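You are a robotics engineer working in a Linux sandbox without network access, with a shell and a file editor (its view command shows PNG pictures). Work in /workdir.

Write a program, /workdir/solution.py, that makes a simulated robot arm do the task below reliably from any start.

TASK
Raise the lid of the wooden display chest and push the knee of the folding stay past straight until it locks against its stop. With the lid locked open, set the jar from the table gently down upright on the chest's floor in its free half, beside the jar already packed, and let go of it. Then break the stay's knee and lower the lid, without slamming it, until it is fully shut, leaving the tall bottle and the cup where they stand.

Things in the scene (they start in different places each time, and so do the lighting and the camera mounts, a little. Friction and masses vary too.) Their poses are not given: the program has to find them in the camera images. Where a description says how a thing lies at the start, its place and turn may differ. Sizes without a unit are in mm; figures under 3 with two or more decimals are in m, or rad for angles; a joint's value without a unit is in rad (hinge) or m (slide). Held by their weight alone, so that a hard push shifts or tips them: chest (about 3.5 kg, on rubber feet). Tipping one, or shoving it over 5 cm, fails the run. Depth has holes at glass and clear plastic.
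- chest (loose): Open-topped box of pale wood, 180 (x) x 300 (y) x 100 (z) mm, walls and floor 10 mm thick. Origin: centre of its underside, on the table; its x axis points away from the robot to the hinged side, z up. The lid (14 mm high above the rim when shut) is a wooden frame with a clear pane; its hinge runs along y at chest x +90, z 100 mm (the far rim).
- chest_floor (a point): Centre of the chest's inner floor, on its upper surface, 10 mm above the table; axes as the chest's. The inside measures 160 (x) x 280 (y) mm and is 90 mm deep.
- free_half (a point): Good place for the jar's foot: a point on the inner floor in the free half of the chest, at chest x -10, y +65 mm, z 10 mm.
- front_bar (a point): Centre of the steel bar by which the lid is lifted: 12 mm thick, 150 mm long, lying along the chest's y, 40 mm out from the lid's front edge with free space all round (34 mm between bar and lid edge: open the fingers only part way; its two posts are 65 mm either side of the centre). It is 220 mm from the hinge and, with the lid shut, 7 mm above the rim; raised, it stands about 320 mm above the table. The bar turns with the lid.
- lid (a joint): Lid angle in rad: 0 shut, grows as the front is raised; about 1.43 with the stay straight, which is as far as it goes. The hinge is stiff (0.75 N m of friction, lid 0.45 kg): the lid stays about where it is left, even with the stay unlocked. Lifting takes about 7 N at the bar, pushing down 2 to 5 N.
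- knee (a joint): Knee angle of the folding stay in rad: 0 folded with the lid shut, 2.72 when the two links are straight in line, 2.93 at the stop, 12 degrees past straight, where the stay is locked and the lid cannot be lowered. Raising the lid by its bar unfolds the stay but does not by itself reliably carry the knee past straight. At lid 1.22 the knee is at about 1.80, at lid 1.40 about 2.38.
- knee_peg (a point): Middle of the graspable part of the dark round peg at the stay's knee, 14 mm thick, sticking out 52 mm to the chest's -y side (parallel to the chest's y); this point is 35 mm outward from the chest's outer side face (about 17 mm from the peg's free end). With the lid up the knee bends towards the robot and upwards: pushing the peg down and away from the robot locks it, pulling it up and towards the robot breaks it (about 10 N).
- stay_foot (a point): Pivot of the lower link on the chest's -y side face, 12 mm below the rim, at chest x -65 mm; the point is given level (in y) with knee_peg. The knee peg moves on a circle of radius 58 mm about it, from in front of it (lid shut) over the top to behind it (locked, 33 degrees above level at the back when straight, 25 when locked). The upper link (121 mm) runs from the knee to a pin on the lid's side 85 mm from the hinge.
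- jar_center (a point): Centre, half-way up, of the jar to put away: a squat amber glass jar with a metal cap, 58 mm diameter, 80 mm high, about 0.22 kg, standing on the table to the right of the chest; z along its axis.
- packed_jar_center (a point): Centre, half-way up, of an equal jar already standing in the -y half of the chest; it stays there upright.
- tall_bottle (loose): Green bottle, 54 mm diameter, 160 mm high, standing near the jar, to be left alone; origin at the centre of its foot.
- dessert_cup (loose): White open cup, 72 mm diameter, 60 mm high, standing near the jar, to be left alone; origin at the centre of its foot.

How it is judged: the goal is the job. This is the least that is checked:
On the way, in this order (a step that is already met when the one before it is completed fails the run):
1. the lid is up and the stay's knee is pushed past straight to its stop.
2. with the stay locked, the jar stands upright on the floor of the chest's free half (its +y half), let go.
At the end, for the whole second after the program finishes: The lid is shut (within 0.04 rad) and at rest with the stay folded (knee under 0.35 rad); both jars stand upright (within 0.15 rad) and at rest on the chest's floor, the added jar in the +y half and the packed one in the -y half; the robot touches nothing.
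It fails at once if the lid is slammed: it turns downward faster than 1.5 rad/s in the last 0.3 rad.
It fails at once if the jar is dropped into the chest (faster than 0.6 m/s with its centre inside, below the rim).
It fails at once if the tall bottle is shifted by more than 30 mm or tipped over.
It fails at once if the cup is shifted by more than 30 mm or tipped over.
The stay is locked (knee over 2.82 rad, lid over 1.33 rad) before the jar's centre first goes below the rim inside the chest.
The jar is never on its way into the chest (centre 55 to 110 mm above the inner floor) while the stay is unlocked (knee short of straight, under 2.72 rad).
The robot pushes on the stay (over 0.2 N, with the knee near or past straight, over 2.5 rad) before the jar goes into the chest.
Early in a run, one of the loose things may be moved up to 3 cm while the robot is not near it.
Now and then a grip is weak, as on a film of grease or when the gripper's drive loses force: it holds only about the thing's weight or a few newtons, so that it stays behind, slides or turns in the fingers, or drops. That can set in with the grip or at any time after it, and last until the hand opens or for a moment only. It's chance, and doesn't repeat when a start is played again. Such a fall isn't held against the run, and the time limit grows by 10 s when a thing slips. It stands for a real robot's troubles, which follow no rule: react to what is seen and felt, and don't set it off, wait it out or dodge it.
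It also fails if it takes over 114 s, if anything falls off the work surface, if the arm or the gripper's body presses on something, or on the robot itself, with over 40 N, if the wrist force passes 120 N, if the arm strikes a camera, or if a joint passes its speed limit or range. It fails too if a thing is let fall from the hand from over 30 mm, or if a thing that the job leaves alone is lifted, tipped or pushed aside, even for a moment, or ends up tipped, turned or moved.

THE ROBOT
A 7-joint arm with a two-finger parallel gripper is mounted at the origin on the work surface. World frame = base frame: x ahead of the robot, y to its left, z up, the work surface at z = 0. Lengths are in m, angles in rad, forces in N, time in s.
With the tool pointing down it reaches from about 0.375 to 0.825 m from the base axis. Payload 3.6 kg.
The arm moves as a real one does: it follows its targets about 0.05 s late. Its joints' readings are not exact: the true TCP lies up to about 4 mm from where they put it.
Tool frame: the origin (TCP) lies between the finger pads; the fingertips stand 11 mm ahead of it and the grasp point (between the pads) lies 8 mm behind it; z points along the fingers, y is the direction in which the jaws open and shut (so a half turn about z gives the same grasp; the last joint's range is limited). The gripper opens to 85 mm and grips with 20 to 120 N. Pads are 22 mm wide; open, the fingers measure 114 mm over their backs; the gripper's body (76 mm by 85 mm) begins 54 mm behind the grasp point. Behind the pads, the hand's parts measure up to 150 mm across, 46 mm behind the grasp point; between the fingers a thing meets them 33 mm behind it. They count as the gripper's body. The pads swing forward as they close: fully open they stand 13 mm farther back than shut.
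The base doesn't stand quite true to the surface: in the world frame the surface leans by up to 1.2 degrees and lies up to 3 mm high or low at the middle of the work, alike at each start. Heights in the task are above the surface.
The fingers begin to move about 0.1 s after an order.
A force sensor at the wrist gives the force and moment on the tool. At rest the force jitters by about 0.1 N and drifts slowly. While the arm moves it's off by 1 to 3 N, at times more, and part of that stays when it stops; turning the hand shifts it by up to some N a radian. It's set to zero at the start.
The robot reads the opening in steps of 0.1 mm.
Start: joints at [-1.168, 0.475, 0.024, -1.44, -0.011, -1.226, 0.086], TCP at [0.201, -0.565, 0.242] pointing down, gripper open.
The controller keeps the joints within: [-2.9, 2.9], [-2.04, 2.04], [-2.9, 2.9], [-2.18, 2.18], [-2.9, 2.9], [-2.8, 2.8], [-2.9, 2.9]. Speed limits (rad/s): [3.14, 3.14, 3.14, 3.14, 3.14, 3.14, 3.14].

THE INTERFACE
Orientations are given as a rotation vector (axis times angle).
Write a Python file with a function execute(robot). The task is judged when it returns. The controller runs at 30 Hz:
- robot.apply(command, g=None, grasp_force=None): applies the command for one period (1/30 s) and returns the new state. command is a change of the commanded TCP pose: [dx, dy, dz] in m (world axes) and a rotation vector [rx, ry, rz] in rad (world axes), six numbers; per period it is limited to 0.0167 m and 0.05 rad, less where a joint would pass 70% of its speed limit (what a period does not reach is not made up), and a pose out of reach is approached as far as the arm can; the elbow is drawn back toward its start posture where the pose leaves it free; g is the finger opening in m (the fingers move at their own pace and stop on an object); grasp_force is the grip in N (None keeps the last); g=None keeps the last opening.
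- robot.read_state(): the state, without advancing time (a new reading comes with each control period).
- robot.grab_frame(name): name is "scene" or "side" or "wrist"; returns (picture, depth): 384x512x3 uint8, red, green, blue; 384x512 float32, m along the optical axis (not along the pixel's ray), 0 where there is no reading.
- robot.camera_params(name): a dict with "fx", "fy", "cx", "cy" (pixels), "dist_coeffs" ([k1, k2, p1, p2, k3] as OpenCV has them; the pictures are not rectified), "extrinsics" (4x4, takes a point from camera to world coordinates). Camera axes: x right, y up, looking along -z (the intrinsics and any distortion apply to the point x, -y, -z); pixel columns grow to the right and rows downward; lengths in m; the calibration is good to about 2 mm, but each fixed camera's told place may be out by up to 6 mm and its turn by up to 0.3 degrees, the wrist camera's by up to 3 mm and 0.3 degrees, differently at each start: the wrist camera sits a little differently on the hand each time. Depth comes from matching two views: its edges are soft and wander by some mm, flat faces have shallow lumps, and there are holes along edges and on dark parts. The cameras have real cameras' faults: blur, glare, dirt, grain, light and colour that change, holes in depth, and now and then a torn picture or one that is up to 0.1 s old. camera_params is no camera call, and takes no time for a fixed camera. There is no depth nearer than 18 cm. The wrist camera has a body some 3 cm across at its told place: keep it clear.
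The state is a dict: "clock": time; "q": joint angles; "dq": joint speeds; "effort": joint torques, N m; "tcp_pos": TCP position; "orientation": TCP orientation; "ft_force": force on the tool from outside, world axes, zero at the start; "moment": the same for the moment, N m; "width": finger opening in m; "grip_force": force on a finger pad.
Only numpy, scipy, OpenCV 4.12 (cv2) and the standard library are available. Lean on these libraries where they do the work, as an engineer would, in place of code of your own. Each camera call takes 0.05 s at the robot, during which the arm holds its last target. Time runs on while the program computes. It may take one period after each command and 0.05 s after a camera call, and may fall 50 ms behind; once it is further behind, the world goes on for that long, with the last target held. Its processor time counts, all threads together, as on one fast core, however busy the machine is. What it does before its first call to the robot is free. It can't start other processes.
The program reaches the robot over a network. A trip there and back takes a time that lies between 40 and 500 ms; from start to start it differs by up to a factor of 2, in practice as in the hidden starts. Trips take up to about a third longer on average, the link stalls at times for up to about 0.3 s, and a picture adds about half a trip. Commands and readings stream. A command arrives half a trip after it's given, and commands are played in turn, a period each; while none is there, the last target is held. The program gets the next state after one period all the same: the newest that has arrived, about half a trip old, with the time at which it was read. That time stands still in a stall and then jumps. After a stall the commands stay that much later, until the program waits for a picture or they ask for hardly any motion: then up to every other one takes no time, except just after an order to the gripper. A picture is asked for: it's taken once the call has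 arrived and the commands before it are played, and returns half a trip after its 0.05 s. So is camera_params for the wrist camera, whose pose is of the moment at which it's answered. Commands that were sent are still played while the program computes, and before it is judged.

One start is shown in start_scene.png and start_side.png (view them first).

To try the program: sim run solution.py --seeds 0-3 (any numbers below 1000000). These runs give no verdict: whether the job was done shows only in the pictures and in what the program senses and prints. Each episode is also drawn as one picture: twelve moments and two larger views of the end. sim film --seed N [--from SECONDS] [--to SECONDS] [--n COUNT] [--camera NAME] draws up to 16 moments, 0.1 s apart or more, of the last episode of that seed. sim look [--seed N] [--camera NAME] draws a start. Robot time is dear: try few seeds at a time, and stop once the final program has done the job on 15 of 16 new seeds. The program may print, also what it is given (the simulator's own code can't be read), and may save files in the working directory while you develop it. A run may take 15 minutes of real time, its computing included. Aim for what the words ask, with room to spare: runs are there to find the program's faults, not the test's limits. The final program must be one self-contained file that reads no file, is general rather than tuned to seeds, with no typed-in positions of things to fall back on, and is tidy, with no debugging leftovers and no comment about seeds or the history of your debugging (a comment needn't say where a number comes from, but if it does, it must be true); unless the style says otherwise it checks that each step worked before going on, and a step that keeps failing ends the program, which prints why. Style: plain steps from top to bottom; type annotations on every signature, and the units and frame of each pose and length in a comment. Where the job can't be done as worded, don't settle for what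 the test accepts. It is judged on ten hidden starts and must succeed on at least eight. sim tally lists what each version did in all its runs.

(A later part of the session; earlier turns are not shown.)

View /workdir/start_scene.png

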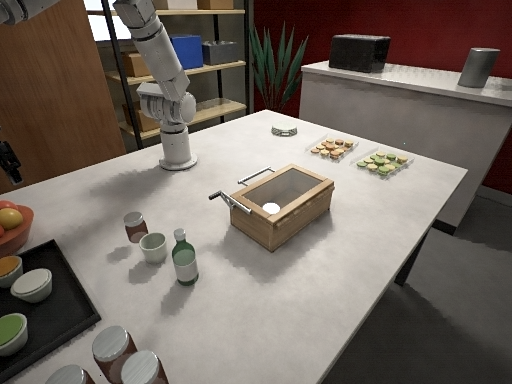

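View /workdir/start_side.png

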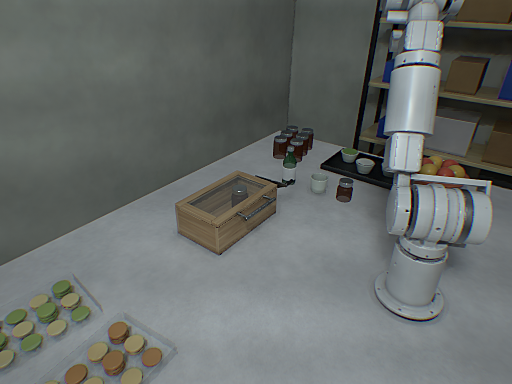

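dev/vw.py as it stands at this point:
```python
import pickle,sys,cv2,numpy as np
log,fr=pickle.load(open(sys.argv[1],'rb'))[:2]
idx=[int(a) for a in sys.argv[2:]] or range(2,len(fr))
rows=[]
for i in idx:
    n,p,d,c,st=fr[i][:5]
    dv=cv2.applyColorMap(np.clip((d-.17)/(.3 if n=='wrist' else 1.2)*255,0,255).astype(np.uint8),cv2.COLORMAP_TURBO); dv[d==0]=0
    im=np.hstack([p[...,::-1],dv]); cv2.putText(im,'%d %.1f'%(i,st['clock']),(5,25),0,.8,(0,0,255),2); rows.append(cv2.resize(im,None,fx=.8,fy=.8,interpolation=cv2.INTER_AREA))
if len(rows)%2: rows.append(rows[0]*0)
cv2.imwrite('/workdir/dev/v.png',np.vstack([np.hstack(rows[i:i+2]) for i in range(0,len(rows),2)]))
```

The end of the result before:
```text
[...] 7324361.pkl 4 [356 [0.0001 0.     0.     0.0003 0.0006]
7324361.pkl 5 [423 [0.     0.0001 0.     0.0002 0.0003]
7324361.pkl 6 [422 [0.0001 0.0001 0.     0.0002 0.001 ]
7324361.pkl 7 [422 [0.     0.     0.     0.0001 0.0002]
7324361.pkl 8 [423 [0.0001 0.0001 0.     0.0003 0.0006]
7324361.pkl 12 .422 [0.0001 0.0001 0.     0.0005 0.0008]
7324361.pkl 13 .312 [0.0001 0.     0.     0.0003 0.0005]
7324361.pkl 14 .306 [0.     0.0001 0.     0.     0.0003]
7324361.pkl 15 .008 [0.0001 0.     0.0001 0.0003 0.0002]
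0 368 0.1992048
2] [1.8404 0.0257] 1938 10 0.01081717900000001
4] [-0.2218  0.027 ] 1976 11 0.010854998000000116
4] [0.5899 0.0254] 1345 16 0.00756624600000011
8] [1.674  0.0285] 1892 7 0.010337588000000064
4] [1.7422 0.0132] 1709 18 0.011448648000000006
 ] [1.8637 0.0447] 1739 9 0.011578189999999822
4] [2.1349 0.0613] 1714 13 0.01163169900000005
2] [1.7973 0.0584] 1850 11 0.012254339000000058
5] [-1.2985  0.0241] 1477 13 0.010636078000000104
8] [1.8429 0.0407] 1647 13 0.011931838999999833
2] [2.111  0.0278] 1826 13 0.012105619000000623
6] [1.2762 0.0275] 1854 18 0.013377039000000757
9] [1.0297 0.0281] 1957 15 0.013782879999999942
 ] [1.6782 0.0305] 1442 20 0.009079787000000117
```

```bash
cd /workdir && cat > dev/fault.py <<'E'

# ---- development fault injection: let go of a thing for a moment
import random as _rd
_ap=_Rec.apply
def _apply(s,c,g=None,grasp_force=None):
    if not hasattr(s,'plan'):
        r=_rd.SystemRandom(); s.plan={'bar':r.randint(45,60),'jar':r.randint(*JARWIN)}; s.n=0; s.k=None; s.want=0.085; s.left=0; print('plan',s.plan)
        if not BAR_FAULT: del s.plan['bar']
    st=s.r.read_state()
    if g is not None: s.want=g; s.n=0; s.left=0
    s.n+=1
    kind=None if s.want>0 or st['grip_force']<5 else 'jar' if st['width']>0.045 else 'bar'
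    if kind in s.plan and s.n==s.plan[kind]:
        del s.plan[kind]; s.left=6 if kind=='jar' else 16; g=st['width']+0.005; print('FAULT',kind,st['clock'],st['tcp_pos'])
    elif s.left:
        s.left-=1
        if s.left==0: g=0.0
    return _ap(s,c,g,grasp_force)
_Rec.apply=_apply
E
cat > dev/gof.sh <<'E'
cd /workdir; (cat solution.py dev/wrap.py; echo "JARWIN=($2,$3); BAR_FAULT=$4"; cat dev/fault.py) > dev/runf.py; sim run dev/runf.py --seeds $1
E
time bash dev/gof.sh 5-8 45 125 True
```

```text
seed 5: ran (80.8 s, 0.34 s of it while the program computed)
  peaks (forces smoothed over 0.04 s; joint_speed as a share of its limit): {'wrist_N': 28.4, 'joint_speed': 0.49}
  printed:
    plan {'bar': 58, 'jar': 84}
    FAULT bar 8.975 [0.43447327 0.06647163 0.16793682]
     13.6 s  raise the lid: lid at 1.339 rad, knee at 2.10 rad
     23.6 s  lock the stay: lid at 1.423 rad, knee at 2.91 rad
     29.3 s  take the jar at x 0.500, y -0.281 m, with 24 mm to spare
    FAULT jar 35.6083 [ 0.50029962 -0.03933771  0.24476386]
     36.2 s  the jar slipped out of the fingers
     41.8 s  take the jar at x 0.549, y 0.084 m, with 10 mm to spare
     55.4 s  the jar stands in the chest at x -0.011, y 0.068 m
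     67.8 s  break the stay: lid at 1.310 rad, knee at 2.02 rad
     79.3 s  shut the lid: lid at 0.010 rad, knee at 0.01 rad
    Done: the jar is packed and the lid is shut.
    log /workdir/dev/logs/8174799.pkl t 79.3333
seed 6: ran (43.25 s, 0.23 s of it while the program computed)
  peaks (forces smoothed over 0.04 s; joint_speed as a share of its limit): {'wrist_N': 28.45, 'joint_speed': 0.49}
  printed:
    plan {'bar': 50, 'jar': 106}
    FAULT bar 8.8417 [0.44530351 0.09840453 0.14461784]
     13.8 s  raise the lid: lid at 1.304 rad, knee at 2.00 rad
     24.7 s  lock the stay: lid at 1.423 rad, knee at 2.92 rad
     30.9 s  take the jar at x 0.598, y -0.387 m, with 56 mm to spare
    FAULT jar 37.4083 [0.5526514  0.11020446 0.24869991]
     38.0 s  the jar slipped out of the fingers
    Stopped: the jar is not seen standing upright.
    log /workdir/dev/logs/8070797.pkl t 41.7917
seed 7: ran (70.74 s, 0.28 s of it while the program computed)
  peaks (forces smoothed over 0.04 s; joint_speed as a share of its limit): {'wrist_N': 31.82, 'joint_speed': 0.5}
  printed:
    plan {'bar': 53, 'jar': 108}
    FAULT bar 9.75 [0.46429072 0.16693836 0.14011661]
     15.1 s  raise the lid: lid at 1.334 rad, knee at 2.09 rad
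     25.8 s  lock the stay: lid at 1.424 rad, knee at 2.91 rad
     32.7 s  take the jar at x 0.435, y -0.154 m, with 100 mm to spare
    FAULT jar 39.4 [0.58472078 0.22422528 0.23219707]
     40.1 s  the jar slipped out of the fingers
     43.0 s  the jar stands in the chest at x -0.008, y 0.066 m
     56.4 s  break the stay: lid at 1.317 rad, knee at 2.04 rad
     69.2 s  shut the lid: lid at 0.009 rad, knee at 0.01 rad
    Done: the jar is packed and the lid is shut.
    log /workdir/dev/logs/8133929.pkl t 69.2167
seed 8: ran (67.02 s, 0.28 s of it while the program computed)
  peaks (forces smoothed over 0.04 s; joint_speed as a share of its limit): {'wrist_N': 27.0, 'joint_speed': 0.55}
  printed:
    plan {'bar': 51, 'jar': 112}
    FAULT bar 9.2833 [0.47402113 0.14542001 0.14464136]
     14.2 s  raise the lid: lid at 1.341 rad, knee at 2.11 rad
     24.0 s  lock the stay: lid at 1.423 rad, knee at 2.91 rad
     30.0 s  take the jar at x 0.376, y -0.268 m, with 46 mm to spare
    FAULT jar 36.7 [0.58147021 0.22020027 0.23470051]
     37.3 s  the jar slipped out of the fingers
     39.8 s  the jar stands in the chest at x -0.002, y 0.058 m
     52.6 s  break the stay: lid at 1.323 rad, knee at 2.05 rad
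     65.5 s  shut the lid: lid at 0.009 rad, knee at 0.01 rad
    Done: the jar is packed and the lid is shut.
    log /workdir/dev/logs/8128230.pkl t 65.525
seed 5 drawn, picture: /workdir/pics/film_24_5.png
seed 6 drawn, picture: /workdir/pics/film_24_6.png
seed 7 drawn, picture: /workdir/pics/film_24_7.png
seed 8 drawn, picture: /workdir/pics/film_24_8.png
4 run

real	3m40.417s
user	0m0.055s
sys	0m0.033s
```

```bash
cd /workdir && sim film --seed 5 --from 35.3 --to 50 --n 16; sim film --seed 6 --from 37.2 --to 39 --n 12; cd dev; python3 vw.py logs/8070797.pkl 9 10 11; cp v.png v1.png; python3 vw.py logs/8174799.pkl 9 10 11 12
```

View /workdir/dev/v1.png

View /workdir/dev/v.png

```text
picture: /workdir/pics/part_0_5.png
picture: /workdir/pics/part_1_6.png
```

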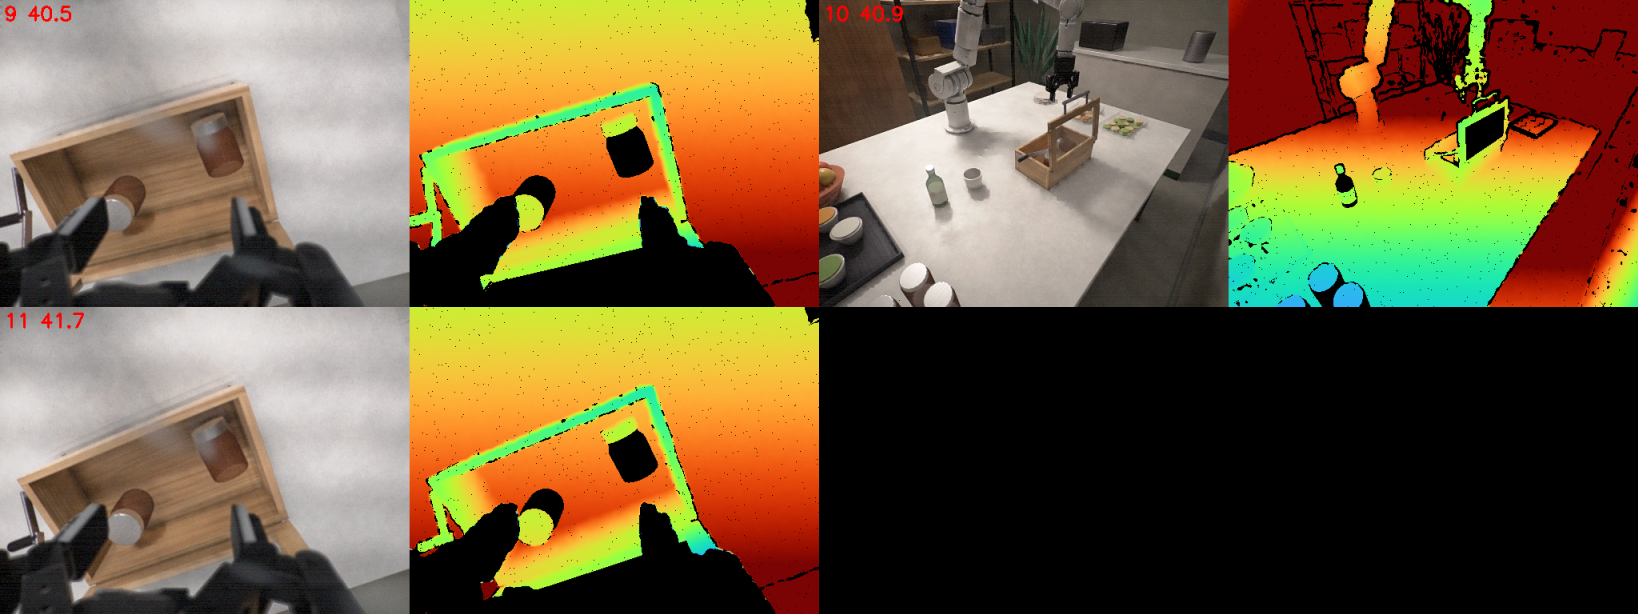

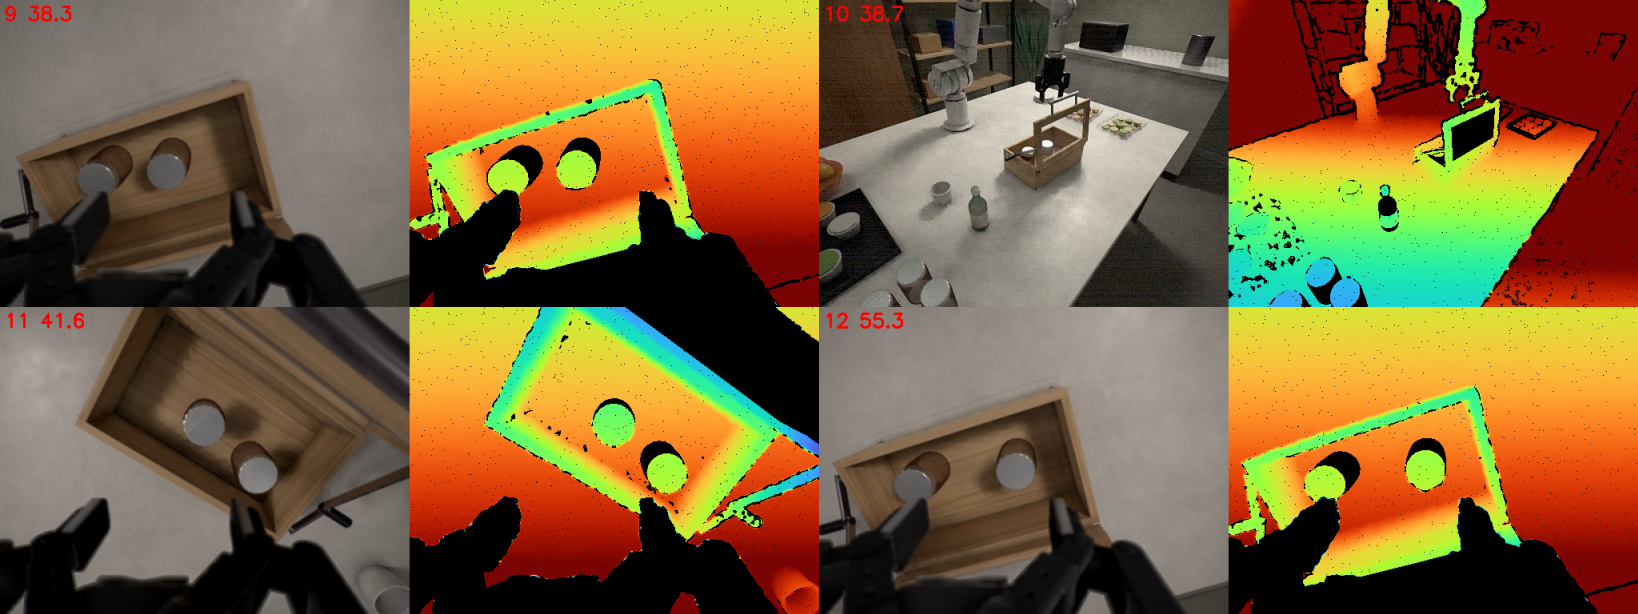

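```bash
cd /workdir/dev && python3 - <<'E'
import pickle,glob,numpy as np
from scipy.ndimage import median_filter,maximum_filter1d
np.set_printoptions(precision=2,suppress=True,linewidth=170)
for f in sorted(glob.glob('logs/*.pkl')):
    log,fr=pickle.load(open(f,'rb')); g=lambda k:np.array([l[0][k] for l in log])
    t,Q,dQ,F,G=g('clock'),g('q'),g('dq'),g('ft_force'),g('grip_force')
    free=maximum_filter1d(G,15)<0.5; D=np.linalg.norm(median_filter(F,(3,1))-median_filter(F,(61,1)),axis=1); D[~free]=0; 
    free2=maximum_filter1d(G,61)<0.5; D[~free2]=0
    print(f[5:],'q',abs(Q).max(0),'t(q4)',t[abs(Q[:,3]).argmax()],'dq %.2f at %.1f'%(abs(dQ).max(),t[abs(dQ).max(1).argmax()]),'free F %.1f at %.1f'%(D.max(),t[D.argmax()]))
E
cat ../solution.py
```

```text
6789587.pkl q [1.18 0.6  0.57 2.09 0.32 1.59 2.52] t(q4) 6.825 dq 1.36 at 28.3 free F 2.4 at 2.7
7312557.pkl q [1.17 0.76 0.55 2.07 0.27 1.61 2.46] t(q4) 7.0917 dq 1.46 at 27.8 free F 2.7 at 14.5
7315495.pkl q [1.18 0.72 0.54 1.98 0.28 1.66 2.42] t(q4) 7.4833 dq 1.74 at 28.4 free F 2.5 at 2.8
7317344.pkl q [1.17 0.65 0.58 2.18 0.25 1.62 2.4 ] t(q4) 3.5167 dq 2.06 at 28.4 free F 2.7 at 57.2
7324361.pkl q [1.17 0.66 0.49 1.97 0.28 1.71 2.45] t(q4) 7.075 dq 1.52 at 35.1 free F 3.1 at 64.2
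8070797.pkl q [1.18 0.82 0.44 2.05 0.25 1.64 2.42] t(q4) 7.1083 dq 1.54 at 28.5 free F 2.7 at 15.0
8128230.pkl q [1.17 0.64 0.49 2.04 0.27 1.69 2.41] t(q4) 32.9917 dq 1.72 at 27.9 free F 6.5 at 2.6
8133929.pkl q [1.17 0.6  0.54 2.05 0.27 1.68 2.45] t(q4) 3.475 dq 1.56 at 30.2 free F 2.5 at 47.3
8174799.pkl q [1.17 0.63 0.55 2.1  0.26 1.6  2.46] t(q4) 6.975 dq 1.54 at 27.1 free F 2.1 at 69.6
"""Open the display chest, lock its stay, pack the jar, break the stay and shut the lid.

Lengths are in m, angles in rad, forces in N and times in s.

Frames:
  world  the robot's base frame, in which the robot reports and is commanded.
  table  the world frame levelled to the measured work surface (z = 0 on it).
  chest  origin at the centre of the chest's underside, x to the hinge, z up.
A hand pose is [x, y, z, yaw] of the TCP in the table frame, with the fingers pointing
down; yaw is the heading of the tool's x axis, on which side the wrist camera sits.
"""
from collections import deque
from typing import Any, Callable, Iterable, NamedTuple

import cv2
import numpy as np
from scipy.optimize import least_squares
from scipy.spatial.transform import Rotation

Array = np.ndarray

RATE = 30  # control periods per s
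TRIES = 4  # attempts at a step before giving up
WORK_RADIUS = 0.9  # m from the base axis, within which things are looked for
UP = np.array([0.0, 0.0, 1.0, 0.0])  # unit step upward of a hand pose

# Chest, in the chest frame (m); pairs are (x, z).
HINGE = np.array([0.090, 0.100])
STAY_FOOT = np.array([-0.065, 0.088])
LOWER_LINK, UPPER_LINK = 0.058, 0.121
PEG_Y = -0.188  # where the fingers take the peg
FREE_HALF = np.array([-0.010, 0.065, 0.010])  # x, y, z of the jar's foot
# Points on the lid, (x, z) from the hinge with the lid shut (m).
BAR = np.array([-0.220, 0.007])
STAY_PIN = np.array([-0.085, 0.007])
# Joint angles (rad).
KNEE_STRAIGHT, KNEE_STOP = 2.712, 2.93

JAR_RADIUS, JAR_HEIGHT = 0.029, 0.080  # m
JAR_SEARCH = 0.2  # m, how far from where it is expected the jar is looked for
JAR_GRIP_Z = 0.052  # m, TCP above the jar's foot
ROD_GRIP_DEPTH = 0.010  # m, TCP below the axis of the bar or the peg
GRIP = 25.0  # N
FEEL_SPEED = 0.007  # m/s, when feeling for a stop
GIVE = 0.0004  # m/s per N, how fast the hand gives way to a force across a swing
OPEN, JAR_RELEASE, PART_OPEN = 0.085, 0.074, 0.034  # m, finger openings
JAR_HELD, ROD_HELD = 0.045, 0.007  # m, a smaller opening means that the thing has left the fingers
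HOVER = 0.085  # m, TCP above a handle, from where the wrist camera has depth on it
CARRY_Z = 0.19  # m, foot of the carried jar above the table: over the 0.16 m bottle
VIEW_Z = 0.26  # m, TCP above the table when looking for the jar and travelling over the bottle
# Boxes around the open hand, tool frame (m): x from, x to, y half-width, underside above the TCP.
HAND_PARTS = (
    (-0.014, 0.014, 0.060, -0.018),  # fingers
    (-0.020, 0.020, 0.076, 0.020),  # finger linkage
    (-0.040, 0.040, 0.045, 0.050),  # body
    (0.040, 0.098, 0.045, 0.095),  # camera
)
WRIST_RANGE = 2.55  # rad, greatest yaw from the heading of the arm that the last joint allows


class StepFailed(Exception):
    """A step did not work and cannot be repeated; the message says why."""


# ---------------------------------------------------------------- geometry

def unit(angle: float) -> Array:
    """Unit vector in a plane, `angle` rad from its first axis."""
    return np.array([np.cos(angle), np.sin(angle)])


def heading(vector: Array) -> float:
    """Angle (rad) of a vector's first two components."""
    return float(np.arctan2(vector[1], vector[0]))


def length(x: Array, y: Array) -> Array:
    """Lengths of plane vectors."""
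    return np.sqrt(x * x + y * y)


def turn_xy(points: Array, angle: float) -> Array:
    """Points (..., 3) turned by `angle` rad about z."""
    cos, sin = unit(angle)
    return points @ np.array([[cos, sin, 0], [-sin, cos, 0], [0, 0, 1]])


def corner_angle(a: float, b: float, opposite: float) -> float:
    """Angle (rad) between the sides a and b of a triangle."""
    return float(np.arccos(np.clip((a * a + b * b - opposite**2) / (2 * a * b), -1, 1)))


def on_lid(point: Array, lid: float) -> Array:
    """Chest (x, z) in m of a point on the lid, at lid angle `lid`."""
    return HINGE + np.linalg.norm(point) * unit(heading(point) - lid)


def stay_angles(knee: float) -> tuple[float, float]:
    """Lid angle, and the lower link's angle from chest +x towards +z, at a knee angle (rad)."""
    span = np.array([LOWER_LINK, 0.0]) + UPPER_LINK * unit(knee - KNEE_STRAIGHT)  # foot to pin
    to_foot = STAY_FOOT - HINGE
    spread = corner_angle(np.linalg.norm(to_foot), np.linalg.norm(STAY_PIN), np.linalg.norm(span))
    lid = spread - (heading(to_foot) - heading(STAY_PIN)) % (2 * np.pi)
    return lid, heading(on_lid(STAY_PIN, lid) - STAY_FOOT) - heading(span)


class Chest(NamedTuple):
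    """The chest's origin (m) and yaw (rad) in the table frame, and its knee angle (rad)."""

    x: float
    y: float
    z: float
    yaw: float
    knee: float

    @property
    def lid(self) -> float:
        """Lid angle (rad)."""
        return stay_angles(self.knee)[0]

    def to_table(self, points: Array) -> Array:
        """Chest frame to table frame (m)."""
        return turn_xy(np.asarray(points), self.yaw) + self[:3]

    def to_chest(self, points: Array) -> Array:
        """Table frame to chest frame (m)."""
        return turn_xy(points - self[:3], -self.yaw)

    def hand_pose(self, x: float, y: float, z: float) -> Array:
        """Hand pose at a chest-frame point (m), with the jaws across the bar and the peg."""
        return np.r_[self.to_table([x, y, z]), self.yaw - np.pi / 2]


class Handle(NamedTuple):
    """A rod along the chest's y that swings about a pivot, in the chest frame."""

    pivot: Array  # m, (x, z)
    radius: float  # m
    angle: float  # rad, from +x towards +z
    y: float  # m, where it is taken

    @property
    def point(self) -> Array:
        """Where it is taken, chest frame (m)."""
        x, z = self.pivot + self.radius * unit(self.angle)
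        return np.array([x, self.y, z])


def bar_at(lid: float) -> Handle:
    """The lid's bar at a lid angle (rad)."""
    return Handle(HINGE, float(np.linalg.norm(BAR)), heading(BAR) - lid, 0.0)


def peg_at(knee: float) -> Handle:
    """The stay's peg at a knee angle (rad)."""
    return Handle(STAY_FOOT, LOWER_LINK, stay_angles(knee)[1], PEG_Y)


class Stroke(NamedTuple):
    """One swing of the bar or the peg."""

    name: str
    handle_of: Callable[[Chest], Handle]
    sense: int  # 1 if the handle's angle grows, -1 if it falls
    end: float  # rad, the handle's angle to swing to
    speed: float  # m/s, at most
    limit: float  # N, resistance at which the swing is broken off
    done: Callable[[Chest], bool]
    feel: float = 0.0  # m, how far beyond `end` to feel for a stop
    stop: float = 0.0  # N, resistance that shows the stop


# Raising ends short of the lid's limit, where pushing on the bar would tip the chest.
RAISE_LID = Stroke("raise the lid", lambda chest: bar_at(chest.lid), -1, bar_at(1.36).angle, 0.12, 20.0,
                   done=lambda chest: chest.lid > 1.25)
LOCK_STAY = Stroke("lock the stay", lambda chest: peg_at(chest.knee), -1, peg_at(KNEE_STOP).angle, 0.03, 25.0,
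                   done=lambda chest: chest.knee > KNEE_STOP - 0.07, feel=0.016, stop=16.0)
BREAK_STAY = Stroke("break the stay", lambda chest: peg_at(chest.knee), 1, peg_at(1.9).angle, 0.035, 22.0,
                    done=lambda chest: chest.knee < 2.25)
SHUT_LID = Stroke("shut the lid", lambda chest: bar_at(chest.lid), 1, bar_at(0.035).angle, 0.12, 16.0,
                  done=lambda chest: chest.lid < 0.02, feel=0.025, stop=9.0)


def box_distance(x: Array, y: Array, z: Array | float, half_size: tuple) -> Array:
    """Signed distance (m) from points to a box about their origin, along the axis where it is greatest."""
    return np.maximum(np.maximum(np.abs(x) - half_size[0], np.abs(y) - half_size[1]), np.abs(z) - half_size[2])


def footprint_distance(chest: Chest, points: Array) -> Array:
    """How far (m) table-frame points lie outside the chest's footprint; negative over it."""
    return box_distance(*chest.to_chest(points).T, (0.09, 0.15, np.inf))


def line_distance(x: Array, y: Array, start: Array, end: Array) -> Array:
    """Distance (m) from points in a plane to a line segment in it."""
    x, y, (dx, dy) = x - start[0], y - start[1], np.subtract(end, start)
    share = np.clip((x * dx + y * dy) / (dx * dx + dy * dy), 0, 1)
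    return length(x - share * dx, y - share * dy)


def chest_distance(points: Array, knee: float) -> Array:
    """Signed distance (m) from chest-frame points to the opaque parts of the chest."""
    lid, link = stay_angles(knee)
    peg = STAY_FOOT + LOWER_LINK * unit(link)
    x, y, z = np.ascontiguousarray(points.T)
    # The lid's parts are placed in (u, w): the (x, z) from the hinge that they have when it is shut.
    u = (x - HINGE[0]) * np.cos(lid) - (z - HINGE[1]) * np.sin(lid)
    w = (x - HINGE[0]) * np.sin(lid) + (z - HINGE[1]) * np.cos(lid)
    walls = np.maximum(box_distance(x, y, z - 0.05, (0.09, 0.15, 0.05)),
                       -box_distance(x, y, z - 0.11, (0.08, 0.14, 0.10)))
    frame = np.maximum(box_distance(u + 0.09, y, w - 0.007, (0.09, 0.15, 0.007)),
                       -box_distance(u + 0.09, y, w, (0.064, 0.124, 1)))
    bar = np.maximum(length(u - BAR[0], w - BAR[1]) - 0.006, np.abs(y) - 0.075)
    posts = np.maximum(length(np.abs(y) - 0.065, w - BAR[1]) - 0.004, np.abs(u + 0.2) - 0.02)
    upper_link = length(line_distance(x, z, peg, on_lid(STAY_PIN, lid)), y + 0.158) - 0.0035
    lower_link = length(line_distance(x, z, peg, STAY_FOOT), y + 0.165) - 0.0035
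    knee_peg = np.maximum(length(x - peg[0], z - peg[1]) - 0.007, np.abs(y + 0.182) - 0.02)
    return np.minimum.reduce([walls, frame, bar, posts, upper_link, lower_link, knee_peg])


# -------------------------------------------------------------- perception

def depth_points(depth: Array, camera: dict) -> Array:
    """Camera-frame points (m) of a depth picture, without the smeared pixels at edges."""
    window = np.ones((3, 3), np.uint8)
    nearest = cv2.erode(np.where(depth > 0, depth, np.float32(99)), window)
    supported = cv2.blur((depth > 0).astype(np.float32), (3, 3)) > 0.5
    rows, cols = np.nonzero((depth > 0) & supported & (cv2.dilate(depth, window) - nearest < 0.035 * depth))
    if len(rows) == 0:
        return np.empty((0, 3))
    matrix = np.array([[camera["fx"], 0, camera["cx"]], [0, camera["fy"], camera["cy"]], [0, 0, 1]])
    pixels = np.c_[cols, rows].astype(np.float32)[:, None]
    rays = cv2.undistortPoints(pixels, matrix, np.asarray(camera["dist_coeffs"]))[:, 0]
    return np.c_[rays[:, 0], -rays[:, 1], -np.ones(len(rays))] * depth[rows, cols, None]


def transform(matrix: Array, points: Array) -> Array:
    """Points (m) taken to another frame by a 4x4 matrix."""
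    return points @ matrix[:3, :3].T + matrix[:3, 3]


def thin(points: Array, count: int) -> Array:
    """A random choice of at most `count` of the points."""
    return points[np.random.default_rng(0).choice(len(points), min(count, len(points)), replace=False)]


def fixed_view(robot: Any, name: str) -> Array:
    """World-frame points (m) that a fixed camera sees in the work area ahead of the robot."""
    camera = robot.camera_params(name)
    points = transform(camera["extrinsics"], depth_points(robot.grab_frame(name)[1], camera))
    return points[(points[:, 0] > 0.15) & (np.hypot(*points[:, :2].T) < WORK_RADIUS)]


def fit_surface(points: Array) -> Array:
    """Plane z = a x + b y + c of the work surface, as [a, b, c], in the points' frame (m)."""
    points = thin(points, 4000)
    terms, plane = np.c_[points[:, :2], np.ones(len(points))], np.zeros(3)
    for tolerance in (0.03, 0.012, 0.006, 0.004):
        near = np.abs(terms @ plane - points[:, 2]) < tolerance
        plane = np.linalg.lstsq(terms[near], points[near, 2], rcond=None)[0]
    return plane


def on_plane(points: Array, plane: Array) -> Array:
    """A camera's points (m), shifted in z so that the work surface in them is the plane [a, b, c]."""
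    lift = np.c_[points[:, :2], np.ones(len(points))] @ (plane - fit_surface(points))
    return points + lift[:, None] * (0, 0, 1)


def survey(robot: Any) -> tuple[Array, Array]:
    """The table frame (4x4, table to world), and what the fixed cameras see in it (m)."""
    views = [fixed_view(robot, name) for name in ("scene", "side")]
    a, b, c = plane = np.mean([fit_surface(view) for view in views], axis=0)
    table = np.eye(4)
    table[:3, :3], table[2, 3] = Rotation.from_rotvec([b, -a, 0]).as_matrix(), c
    return table, transform(np.linalg.inv(table), np.vstack([on_plane(view, plane) for view in views]))


def top_view(points: Array, cell: float) -> Array:
    """Grid of `cell` m over table x (rows) and y, from -WORK_RADIUS on: 1 where a point lies."""
    size = round(2 * WORK_RADIUS / cell)
    counts = np.histogram2d(points[:, 0], points[:, 1], size, [(-WORK_RADIUS, WORK_RADIUS)] * 2)[0]
    return (counts > 0).astype(np.float32)


def coverage(grid: Array, shape: Array) -> Array:
    """The share of a shape's cells that a top view fills, with the shape centred on each cell."""
    return cv2.filter2D(grid, -1, (shape / shape.sum()).astype(np.float32))


def peak(scores: Array, cell: float) -> tuple[float, Array]:
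    """The best score on a top view's grid, and its table (x, y) in m."""
    _, score, _, (col, row) = cv2.minMaxLoc(scores)
    return score, (np.array([row, col]) + 0.5) * cell - WORK_RADIUS


def find_chest(points: Array) -> Chest | None:
    """Rough pose of the shut chest among table-frame points, from its lid's frame."""
    cell = 0.008  # m
    grid = top_view(points[np.abs(points[:, 2] - 0.114) < 0.009], cell)
    cells = np.moveaxis(np.mgrid[-25:26, -25:26, 0:1], 0, -1)[:, :, 0] * cell
    matches = []
    for yaw in np.arange(-0.8, 0.8, 0.05):
        edge = box_distance(*turn_xy(cells, -yaw).T, (0.09, 0.15, 1)).T
        matches.append((*peak(coverage(grid, (edge < 0) & (edge > -0.026)), cell), yaw))
    score, (x, y), yaw = max(matches, key=lambda match: match[0])
    return Chest(x, y, 0.0, yaw, 0.0) if score > 0.5 else None


def fit_chest(points: Array, eye: Array, guess: Chest) -> Chest | None:
    """The chest fitted to the points seen from `eye` (table frame, m): near the guess, at any knee angle."""
< truncated lines 321-473 >
        """Contact force on the hand (N, table axes), with single spikes removed."""
        return self.lean.inv().apply(np.median(list(self.forces)[-3:], axis=0) - self.no_load)

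    def lost_load(self) -> bool:
        """Whether the fingers have closed past the thing that they gripped."""
        return self.state["width"] < self.held

    def send(self, shift: Array, turn: Array, **fingers: float) -> None:
        """Command one period's shift (m) and turn (rotation vector, rad), table axes."""
        self.state = self.robot.apply(self.lean.apply([shift, turn]).ravel(), **fingers)
        self.forces.append(self.state["ft_force"])

    def step(self, pose: Array, **fingers: float) -> None:
        """Command a nearby hand pose for one period."""
        change, self.pose = pose - self.pose, pose
        self.send(change[:3], np.array([0, 0, change[3]]), **fingers)

    def hold(self, seconds: float) -> None:
        """Keep the hand where it is."""
        for _ in range(round(seconds * RATE)):
            self.step(self.pose)

    def realign(self) -> None:
        """At rest, take out most of the drift between the relative commands and the reported pose."""
        tool, share = self.tool_frame(), 0.7
        self.pose = self.pose + share * np.r_[tool[:3, 3] - self.pose[:3], 0]
        error = pointing_down(self.pose[3]) * Rotation.from_matrix(tool[:3, :3]).inv()
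        for _ in range(3):
            self.send(np.zeros(3), share * error.as_rotvec() / 3)

    def follow(self, poses: Iterable[Array], limit: float) -> bool:
        """Command a hand pose a period; stop and return False on over `limit` N or a lost load."""
        for pose in poses:
            self.step(pose)
            if np.linalg.norm(self.force()) > limit or self.lost_load():
                return False
        return True

    def move(self, *poses: Array, speed: float = 0.35, limit: float = 15.0) -> bool:
        """Follow a way through hand poses, with rounded corners, at up to `speed` m/s."""
        legs = np.diff([self.pose, *poses], axis=0)
        lengths, turns = np.linalg.norm(legs[:, :3], axis=1), np.abs(legs[:, 3])
        durations = np.maximum.reduce([1.5 * lengths / speed, 1.05 * turns, 2.2 * np.sqrt(lengths) + 0.1])
        overlaps = 0.35 * np.minimum(durations[:-1], durations[1:])
        begins = np.r_[0, np.cumsum(durations[:-1] - overlaps)]
        times = np.arange(1, (begins[-1] + durations[-1]) * RATE + 1)[:, None] / RATE
        return self.follow(self.pose + ease((times - begins) / durations) @ legs, limit)

    def travel(self, *poses: Array, speed: float = 0.35) -> None:
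        """Move the empty hand on a way that should be free."""
        if not self.move(*poses, speed=speed, limit=25.0):
            self.back_off()
            raise StepFailed("the hand met something on its way")

    def lower(self, distance: float, speed: float, limit: float) -> bool:
        """Follow a way `distance` m straight down at a steady `speed` m/s."""
        return self.follow(np.linspace(self.pose, self.pose - distance * UP, int(RATE * distance / speed)), limit)

    def arrive(self, limit: float) -> bool:
        """Wait for the readings to catch up with the commands; False if they show over `limit` N."""
        for _ in range(RATE):
            if not self.follow([self.pose], limit):
                return False
            if np.linalg.norm(self.position() - self.pose[:3]) < 0.003:
                break
        return self.follow([self.pose] * 4, limit)

    def reach_down(self, grasp: Array, entry: float) -> bool:
        """Go down to a grasp pose; False if the fingers land on something.

        The readings come late, so the hand waits `entry` m above the pose, where the fingertips
        have only just passed the thing's top and cannot press hard on it.
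        """
        free = (self.move(grasp + (entry + 0.025) * UP, grasp + entry * UP, speed=0.18, limit=8.0)
                and self.arrive(8.0) and self.move(grasp, speed=0.05, limit=8.0) and self.arrive(8.0))
        if not free:
            self.back_off()
        return free

    def back_off(self) -> None:
        """Take back the commands that the hand had not yet followed at the last reading."""
        for pose in np.linspace(self.pose, np.r_[self.position(), self.pose[3]], 9)[1:]:
            self.step(pose)
        self.hold(0.4)

    def fingers(self, opening: float) -> None:
        """Move the fingers to `opening` m and wait until they are there or have stopped."""
        self.held = 0.0
        self.step(self.pose, g=opening, grasp_force=GRIP)
        ordered, before = self.state["clock"], self.state["width"]
        widths = deque([before], maxlen=4)
        while self.state["clock"] < ordered + 1.5:
            clock = self.state["clock"]
            self.step(self.pose)
            if self.state["clock"] > clock:
                widths.append(self.state["width"])
            if np.ptp(widths) < 0.0005 and (abs(widths[-1] - before) > 0.003 or abs(before - opening) < 0.003):
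                return

    def grip(self, held: float) -> bool:
        """Close the fingers; True if they stop on a thing thicker than `held` m."""
        self.fingers(0.0)
        self.held = held
        return not self.lost_load()

    def look(self) -> Array:
        """Come to rest and return the table-frame points (m) that the wrist camera sees."""
        self.hold(0.35)
        depth = self.robot.grab_frame("wrist")[1]
        self.state = self.robot.read_state()
        points = transform(self.camera_frame(), depth_points(depth, self.camera))
        self.realign()
        self.zero_force()
        return points


# ------------------------------------------------------- the lid and the stay

def look_at_chest(arm: Arm, chest: Chest) -> Chest:
    """Measure the chest from where the hand is."""
    for _ in range(TRIES):
        seen = fit_chest(arm.look(), arm.camera_frame()[:3, 3], chest)
        if seen is not None:
            return seen
    raise StepFailed("the wrist camera cannot make out the chest")


def hover_over(arm: Arm, chest: Chest, handle_of: Callable[[Chest], Handle]) -> Chest:
    """Bring the hand over the bar or the peg, and measure the chest from there."""
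    for _ in range(TRIES):
        goal = chest.hand_pose(*handle_of(chest).point) + HOVER * UP
        height = max(goal[2], arm.pose[2])
        arm.step(arm.pose, g=PART_OPEN)
        arm.travel(at_height(arm.pose, height), at_height(goal, height), goal)
        chest = look_at_chest(arm, chest)
        if np.linalg.norm(chest.to_table(handle_of(chest).point) + (0, 0, HOVER) - goal[:3]) < 0.02:
            return chest
    raise StepFailed("the chest is seen in a different place each time")


def swing(arm: Arm, chest: Chest, handle: Handle, stroke: Stroke) -> None:
    """Carry the gripped handle round its pivot, giving way along the radius.

    Ends early if the handle leaves the fingers or resists too much.
    """
    def outward(angle: float) -> Array:
        """Unit vector (table axes) from the pivot to the handle at an angle (rad)."""
        return turn_xy(np.array([np.cos(angle), 0, np.sin(angle)]), chest.yaw)

    sweep = stroke.end - handle.angle if stroke.sense * (stroke.end - handle.angle) > 0 else 0.0
    periods = int(RATE * max(1.5 * handle.radius * abs(sweep) / stroke.speed, 0.4))
    way = handle.angle + sweep * ease(np.arange(1, periods + 9) / periods)
    feeling = way[-1] + stroke.sense * np.arange(0, stroke.feel, FEEL_SPEED / RATE) / handle.radius
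    limits = np.r_[np.full(len(way), stroke.limit), np.full(len(feeling), stroke.stop)]

    pivot = arm.pose[:3] - handle.radius * outward(handle.angle)  # of the TCP, table frame
    for angle, limit in zip(np.r_[way, feeling], limits):
        arm.step(np.r_[pivot + handle.radius * outward(angle), arm.pose[3]])
        reached = heading(turn_xy(arm.position() - pivot, -chest.yaw)[::2])
        force = arm.force()
        radial = force @ outward(reached)
        pivot += GIVE / RATE * (radial - np.clip(radial, -2.0, 2.0)) * outward(reached)
        if -force @ outward(reached + stroke.sense * np.pi / 2) > limit or arm.lost_load():
            return


def make_stroke(arm: Arm, chest: Chest, stroke: Stroke) -> Chest:
    """Take a handle, swing it and let go, until the chest is seen in the wanted state."""
    for _ in range(TRIES):
        chest = hover_over(arm, chest, stroke.handle_of)
        handle = stroke.handle_of(chest)
        grasp = chest.hand_pose(*handle.point) - ROD_GRIP_DEPTH * UP
        if arm.reach_down(grasp, entry=0.023) and arm.grip(ROD_HELD):
            swing(arm, chest, handle, stroke)
        arm.fingers(PART_OPEN)
        arm.travel(arm.pose + (HOVER + ROD_GRIP_DEPTH) * UP)
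        chest = look_at_chest(arm, chest)
        report(arm, f"{stroke.name}: lid at {chest.lid:.3f} rad, knee at {chest.knee:.2f} rad")
        if stroke.done(chest):
            return chest
    raise StepFailed(f"could not {stroke.name} in {TRIES} tries")


# ----------------------------------------------------------------- the jar

def over_chest(chest: Chest, position: Array) -> bool:
    """Whether a table-frame position or hand pose (m) is over the chest."""
    return bool(footprint_distance(chest, position[:3]) < 0)


def way_round_lid(chest: Chest, start: Array, goal: Array) -> list[Array]:
    """Hand poses from `start` to `goal`, at the goal's height, that stay in front of the raised lid."""
    sides = [chest.to_chest(pose[:3])[1] > -0.17 for pose in (start, goal)]
    corner = np.r_[chest.to_table([-0.06, -0.2, 0])[:2], goal[2], (start[3] + goal[3]) / 2]
    return [corner, goal] if sides[0] != sides[1] else [goal]


def viewpoint(chest: Chest, position: Array, yaw: float) -> Array:
    """Hand pose for looking down on a table-frame position (m), clear of the raised lid."""
    x, y, _ = chest.to_chest(position[:3])
    if abs(y) < 0.17:
        x = min(x, -0.045)
    return np.r_[chest.to_table([x, y, 0])[:2], VIEW_Z, yaw]


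def packing_yaw(chest: Chest) -> float:
    """Yaw (rad) in the chest: camera away from the lid and jaws lengthwise, as far as the wrist turns."""
    bearing = heading(chest.to_table(FREE_HALF))
    wanted = chest.yaw + np.copysign(np.pi, bearing - chest.yaw)
    return float(np.clip(wanted, bearing - WRIST_RANGE, bearing + WRIST_RANGE))


def take_jar(arm: Arm, chest: Chest, jar: Array, things: Array) -> bool:
    """Measure the jar near `jar` from above and grip it, clear of the obstacles `things` (table frame, m)."""
    yaw = clearest_yaw(things, jar, packing_yaw(chest))[0]
    for _ in range(TRIES):
        arm.travel(*way_round_lid(chest, arm.pose, viewpoint(chest, jar, yaw)))
        points = arm.look()
        expected, jar = jar, find_jar(points, chest, jar, JAR_SEARCH)
        if jar is None:
            raise StepFailed("the jar is not seen standing upright")
        yaw, room = clearest_yaw(np.vstack([things, obstacles(points)]), jar, yaw)
        if np.linalg.norm(jar - expected) < 0.04:
            break
    if room < 0.0:
        raise StepFailed("there is no room for the hand around the jar")
    report(arm, f"take the jar at x {jar[0]:.3f}, y {jar[1]:.3f} m, with {1000 * room:.0f} mm to spare")
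    arm.step(arm.pose, g=JAR_RELEASE if over_chest(chest, jar) else OPEN)
    arm.travel(np.r_[arm.pose[:3], yaw], np.r_[jar[:2], 0.19, yaw])
    return arm.reach_down(np.r_[jar, yaw] + JAR_GRIP_Z * UP, entry=0.022) and arm.grip(JAR_HELD)


def set_jar_in_chest(arm: Arm, chest: Chest) -> None:
    """Carry the gripped jar over its neighbours and stand it on the chest's floor.

    Ends early if the jar leaves the fingers or meets something.
    """
    place = np.r_[chest.to_table(FREE_HALF), packing_yaw(chest)] + JAR_GRIP_Z * UP
    height = CARRY_Z + JAR_GRIP_Z
    way = way_round_lid(chest, arm.pose, at_height(place, height))
    if not arm.move(at_height(arm.pose, height), *way, place + 0.08 * UP, speed=0.3):
        return
    arm.zero_force()
    if arm.lower(0.073, speed=0.035, limit=7.0) and arm.arrive(7.0):
        arm.zero_force()
        arm.lower(0.016, speed=FEEL_SPEED, limit=3.5)


def pack_jar(arm: Arm, chest: Chest, jar: Array) -> None:
    """Put the jar, expected at `jar` (table frame, m), in the chest until it is seen standing there."""
    for tries in range(TRIES + 1):
        arm.travel(at_height(arm.pose, max(arm.pose[2], 0.14)), viewpoint(chest, arm.pose, arm.pose[3]), speed=0.25)
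        points = arm.look()
        seen = find_jar(points, chest, jar, JAR_SEARCH)
        if seen is not None and over_chest(chest, seen) and chest.to_chest(seen)[1] > JAR_RADIUS:
            report(arm, "the jar stands in the chest at x {:.3f}, y {:.3f} m".format(*chest.to_chest(seen)))
            return
        if tries == TRIES:
            raise StepFailed(f"could not pack the jar in {TRIES} tries")
        scene = on_plane(transform(arm.from_world, fixed_view(arm.robot, "scene")), np.array([0, 0, chest.z]))
        jar = next(place for place in (seen, find_jar(scene, chest, jar, JAR_SEARCH), jar) if place is not None)
        if take_jar(arm, chest, jar, obstacles(np.vstack([points, scene]))):
            set_jar_in_chest(arm, chest)
            jar = arm.position()
            if arm.lost_load():
                report(arm, "the jar slipped out of the fingers")
        arm.fingers(JAR_RELEASE if over_chest(chest, arm.pose) else OPEN)


# ----------------------------------------------------------------- the job

def report(arm: Arm, text: str) -> None:
    """Print a line of progress."""
    print(f"{arm.state['clock']:5.1f} s  {text}")


def do_job(robot: Any) -> None:
    """The steps of the job; each one checks its result and raises StepFailed if it keeps failing."""
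    # 1. Find the table, the chest and the jar with the fixed cameras.
    for _ in range(TRIES):
        table, points = survey(robot)
        chest = find_chest(points)
        if chest is not None:
            break
    else:
        raise StepFailed("the fixed cameras do not show the chest")
    beside_chest = chest.to_table([0, -0.35, 0])  # m, the task has the jar to the chest's right
    jar = find_jar(points, chest, beside_chest, 0.4)
    if jar is None:  # hidden behind its neighbours, so the wrist camera has to search for it
        jar = beside_chest
    arm = Arm(robot, table)

    # 2. Raise the lid and lock the stay.
    chest = make_stroke(arm, chest, RAISE_LID)
    chest = make_stroke(arm, chest, LOCK_STAY)

    # 3. Stand the jar in the free half.
    pack_jar(arm, chest, jar)

    # 4. Break the stay and shut the lid.
    chest = make_stroke(arm, chest, BREAK_STAY)
    make_stroke(arm, chest, SHUT_LID)


def execute(robot: Any) -> None:
    """Do the job, or print why it could not be done."""
    try:
        do_job(robot)
        print("Done: the jar is packed and the lid is shut.")
    except StepFailed as reason:
        print(f"Stopped: {reason}.")
```

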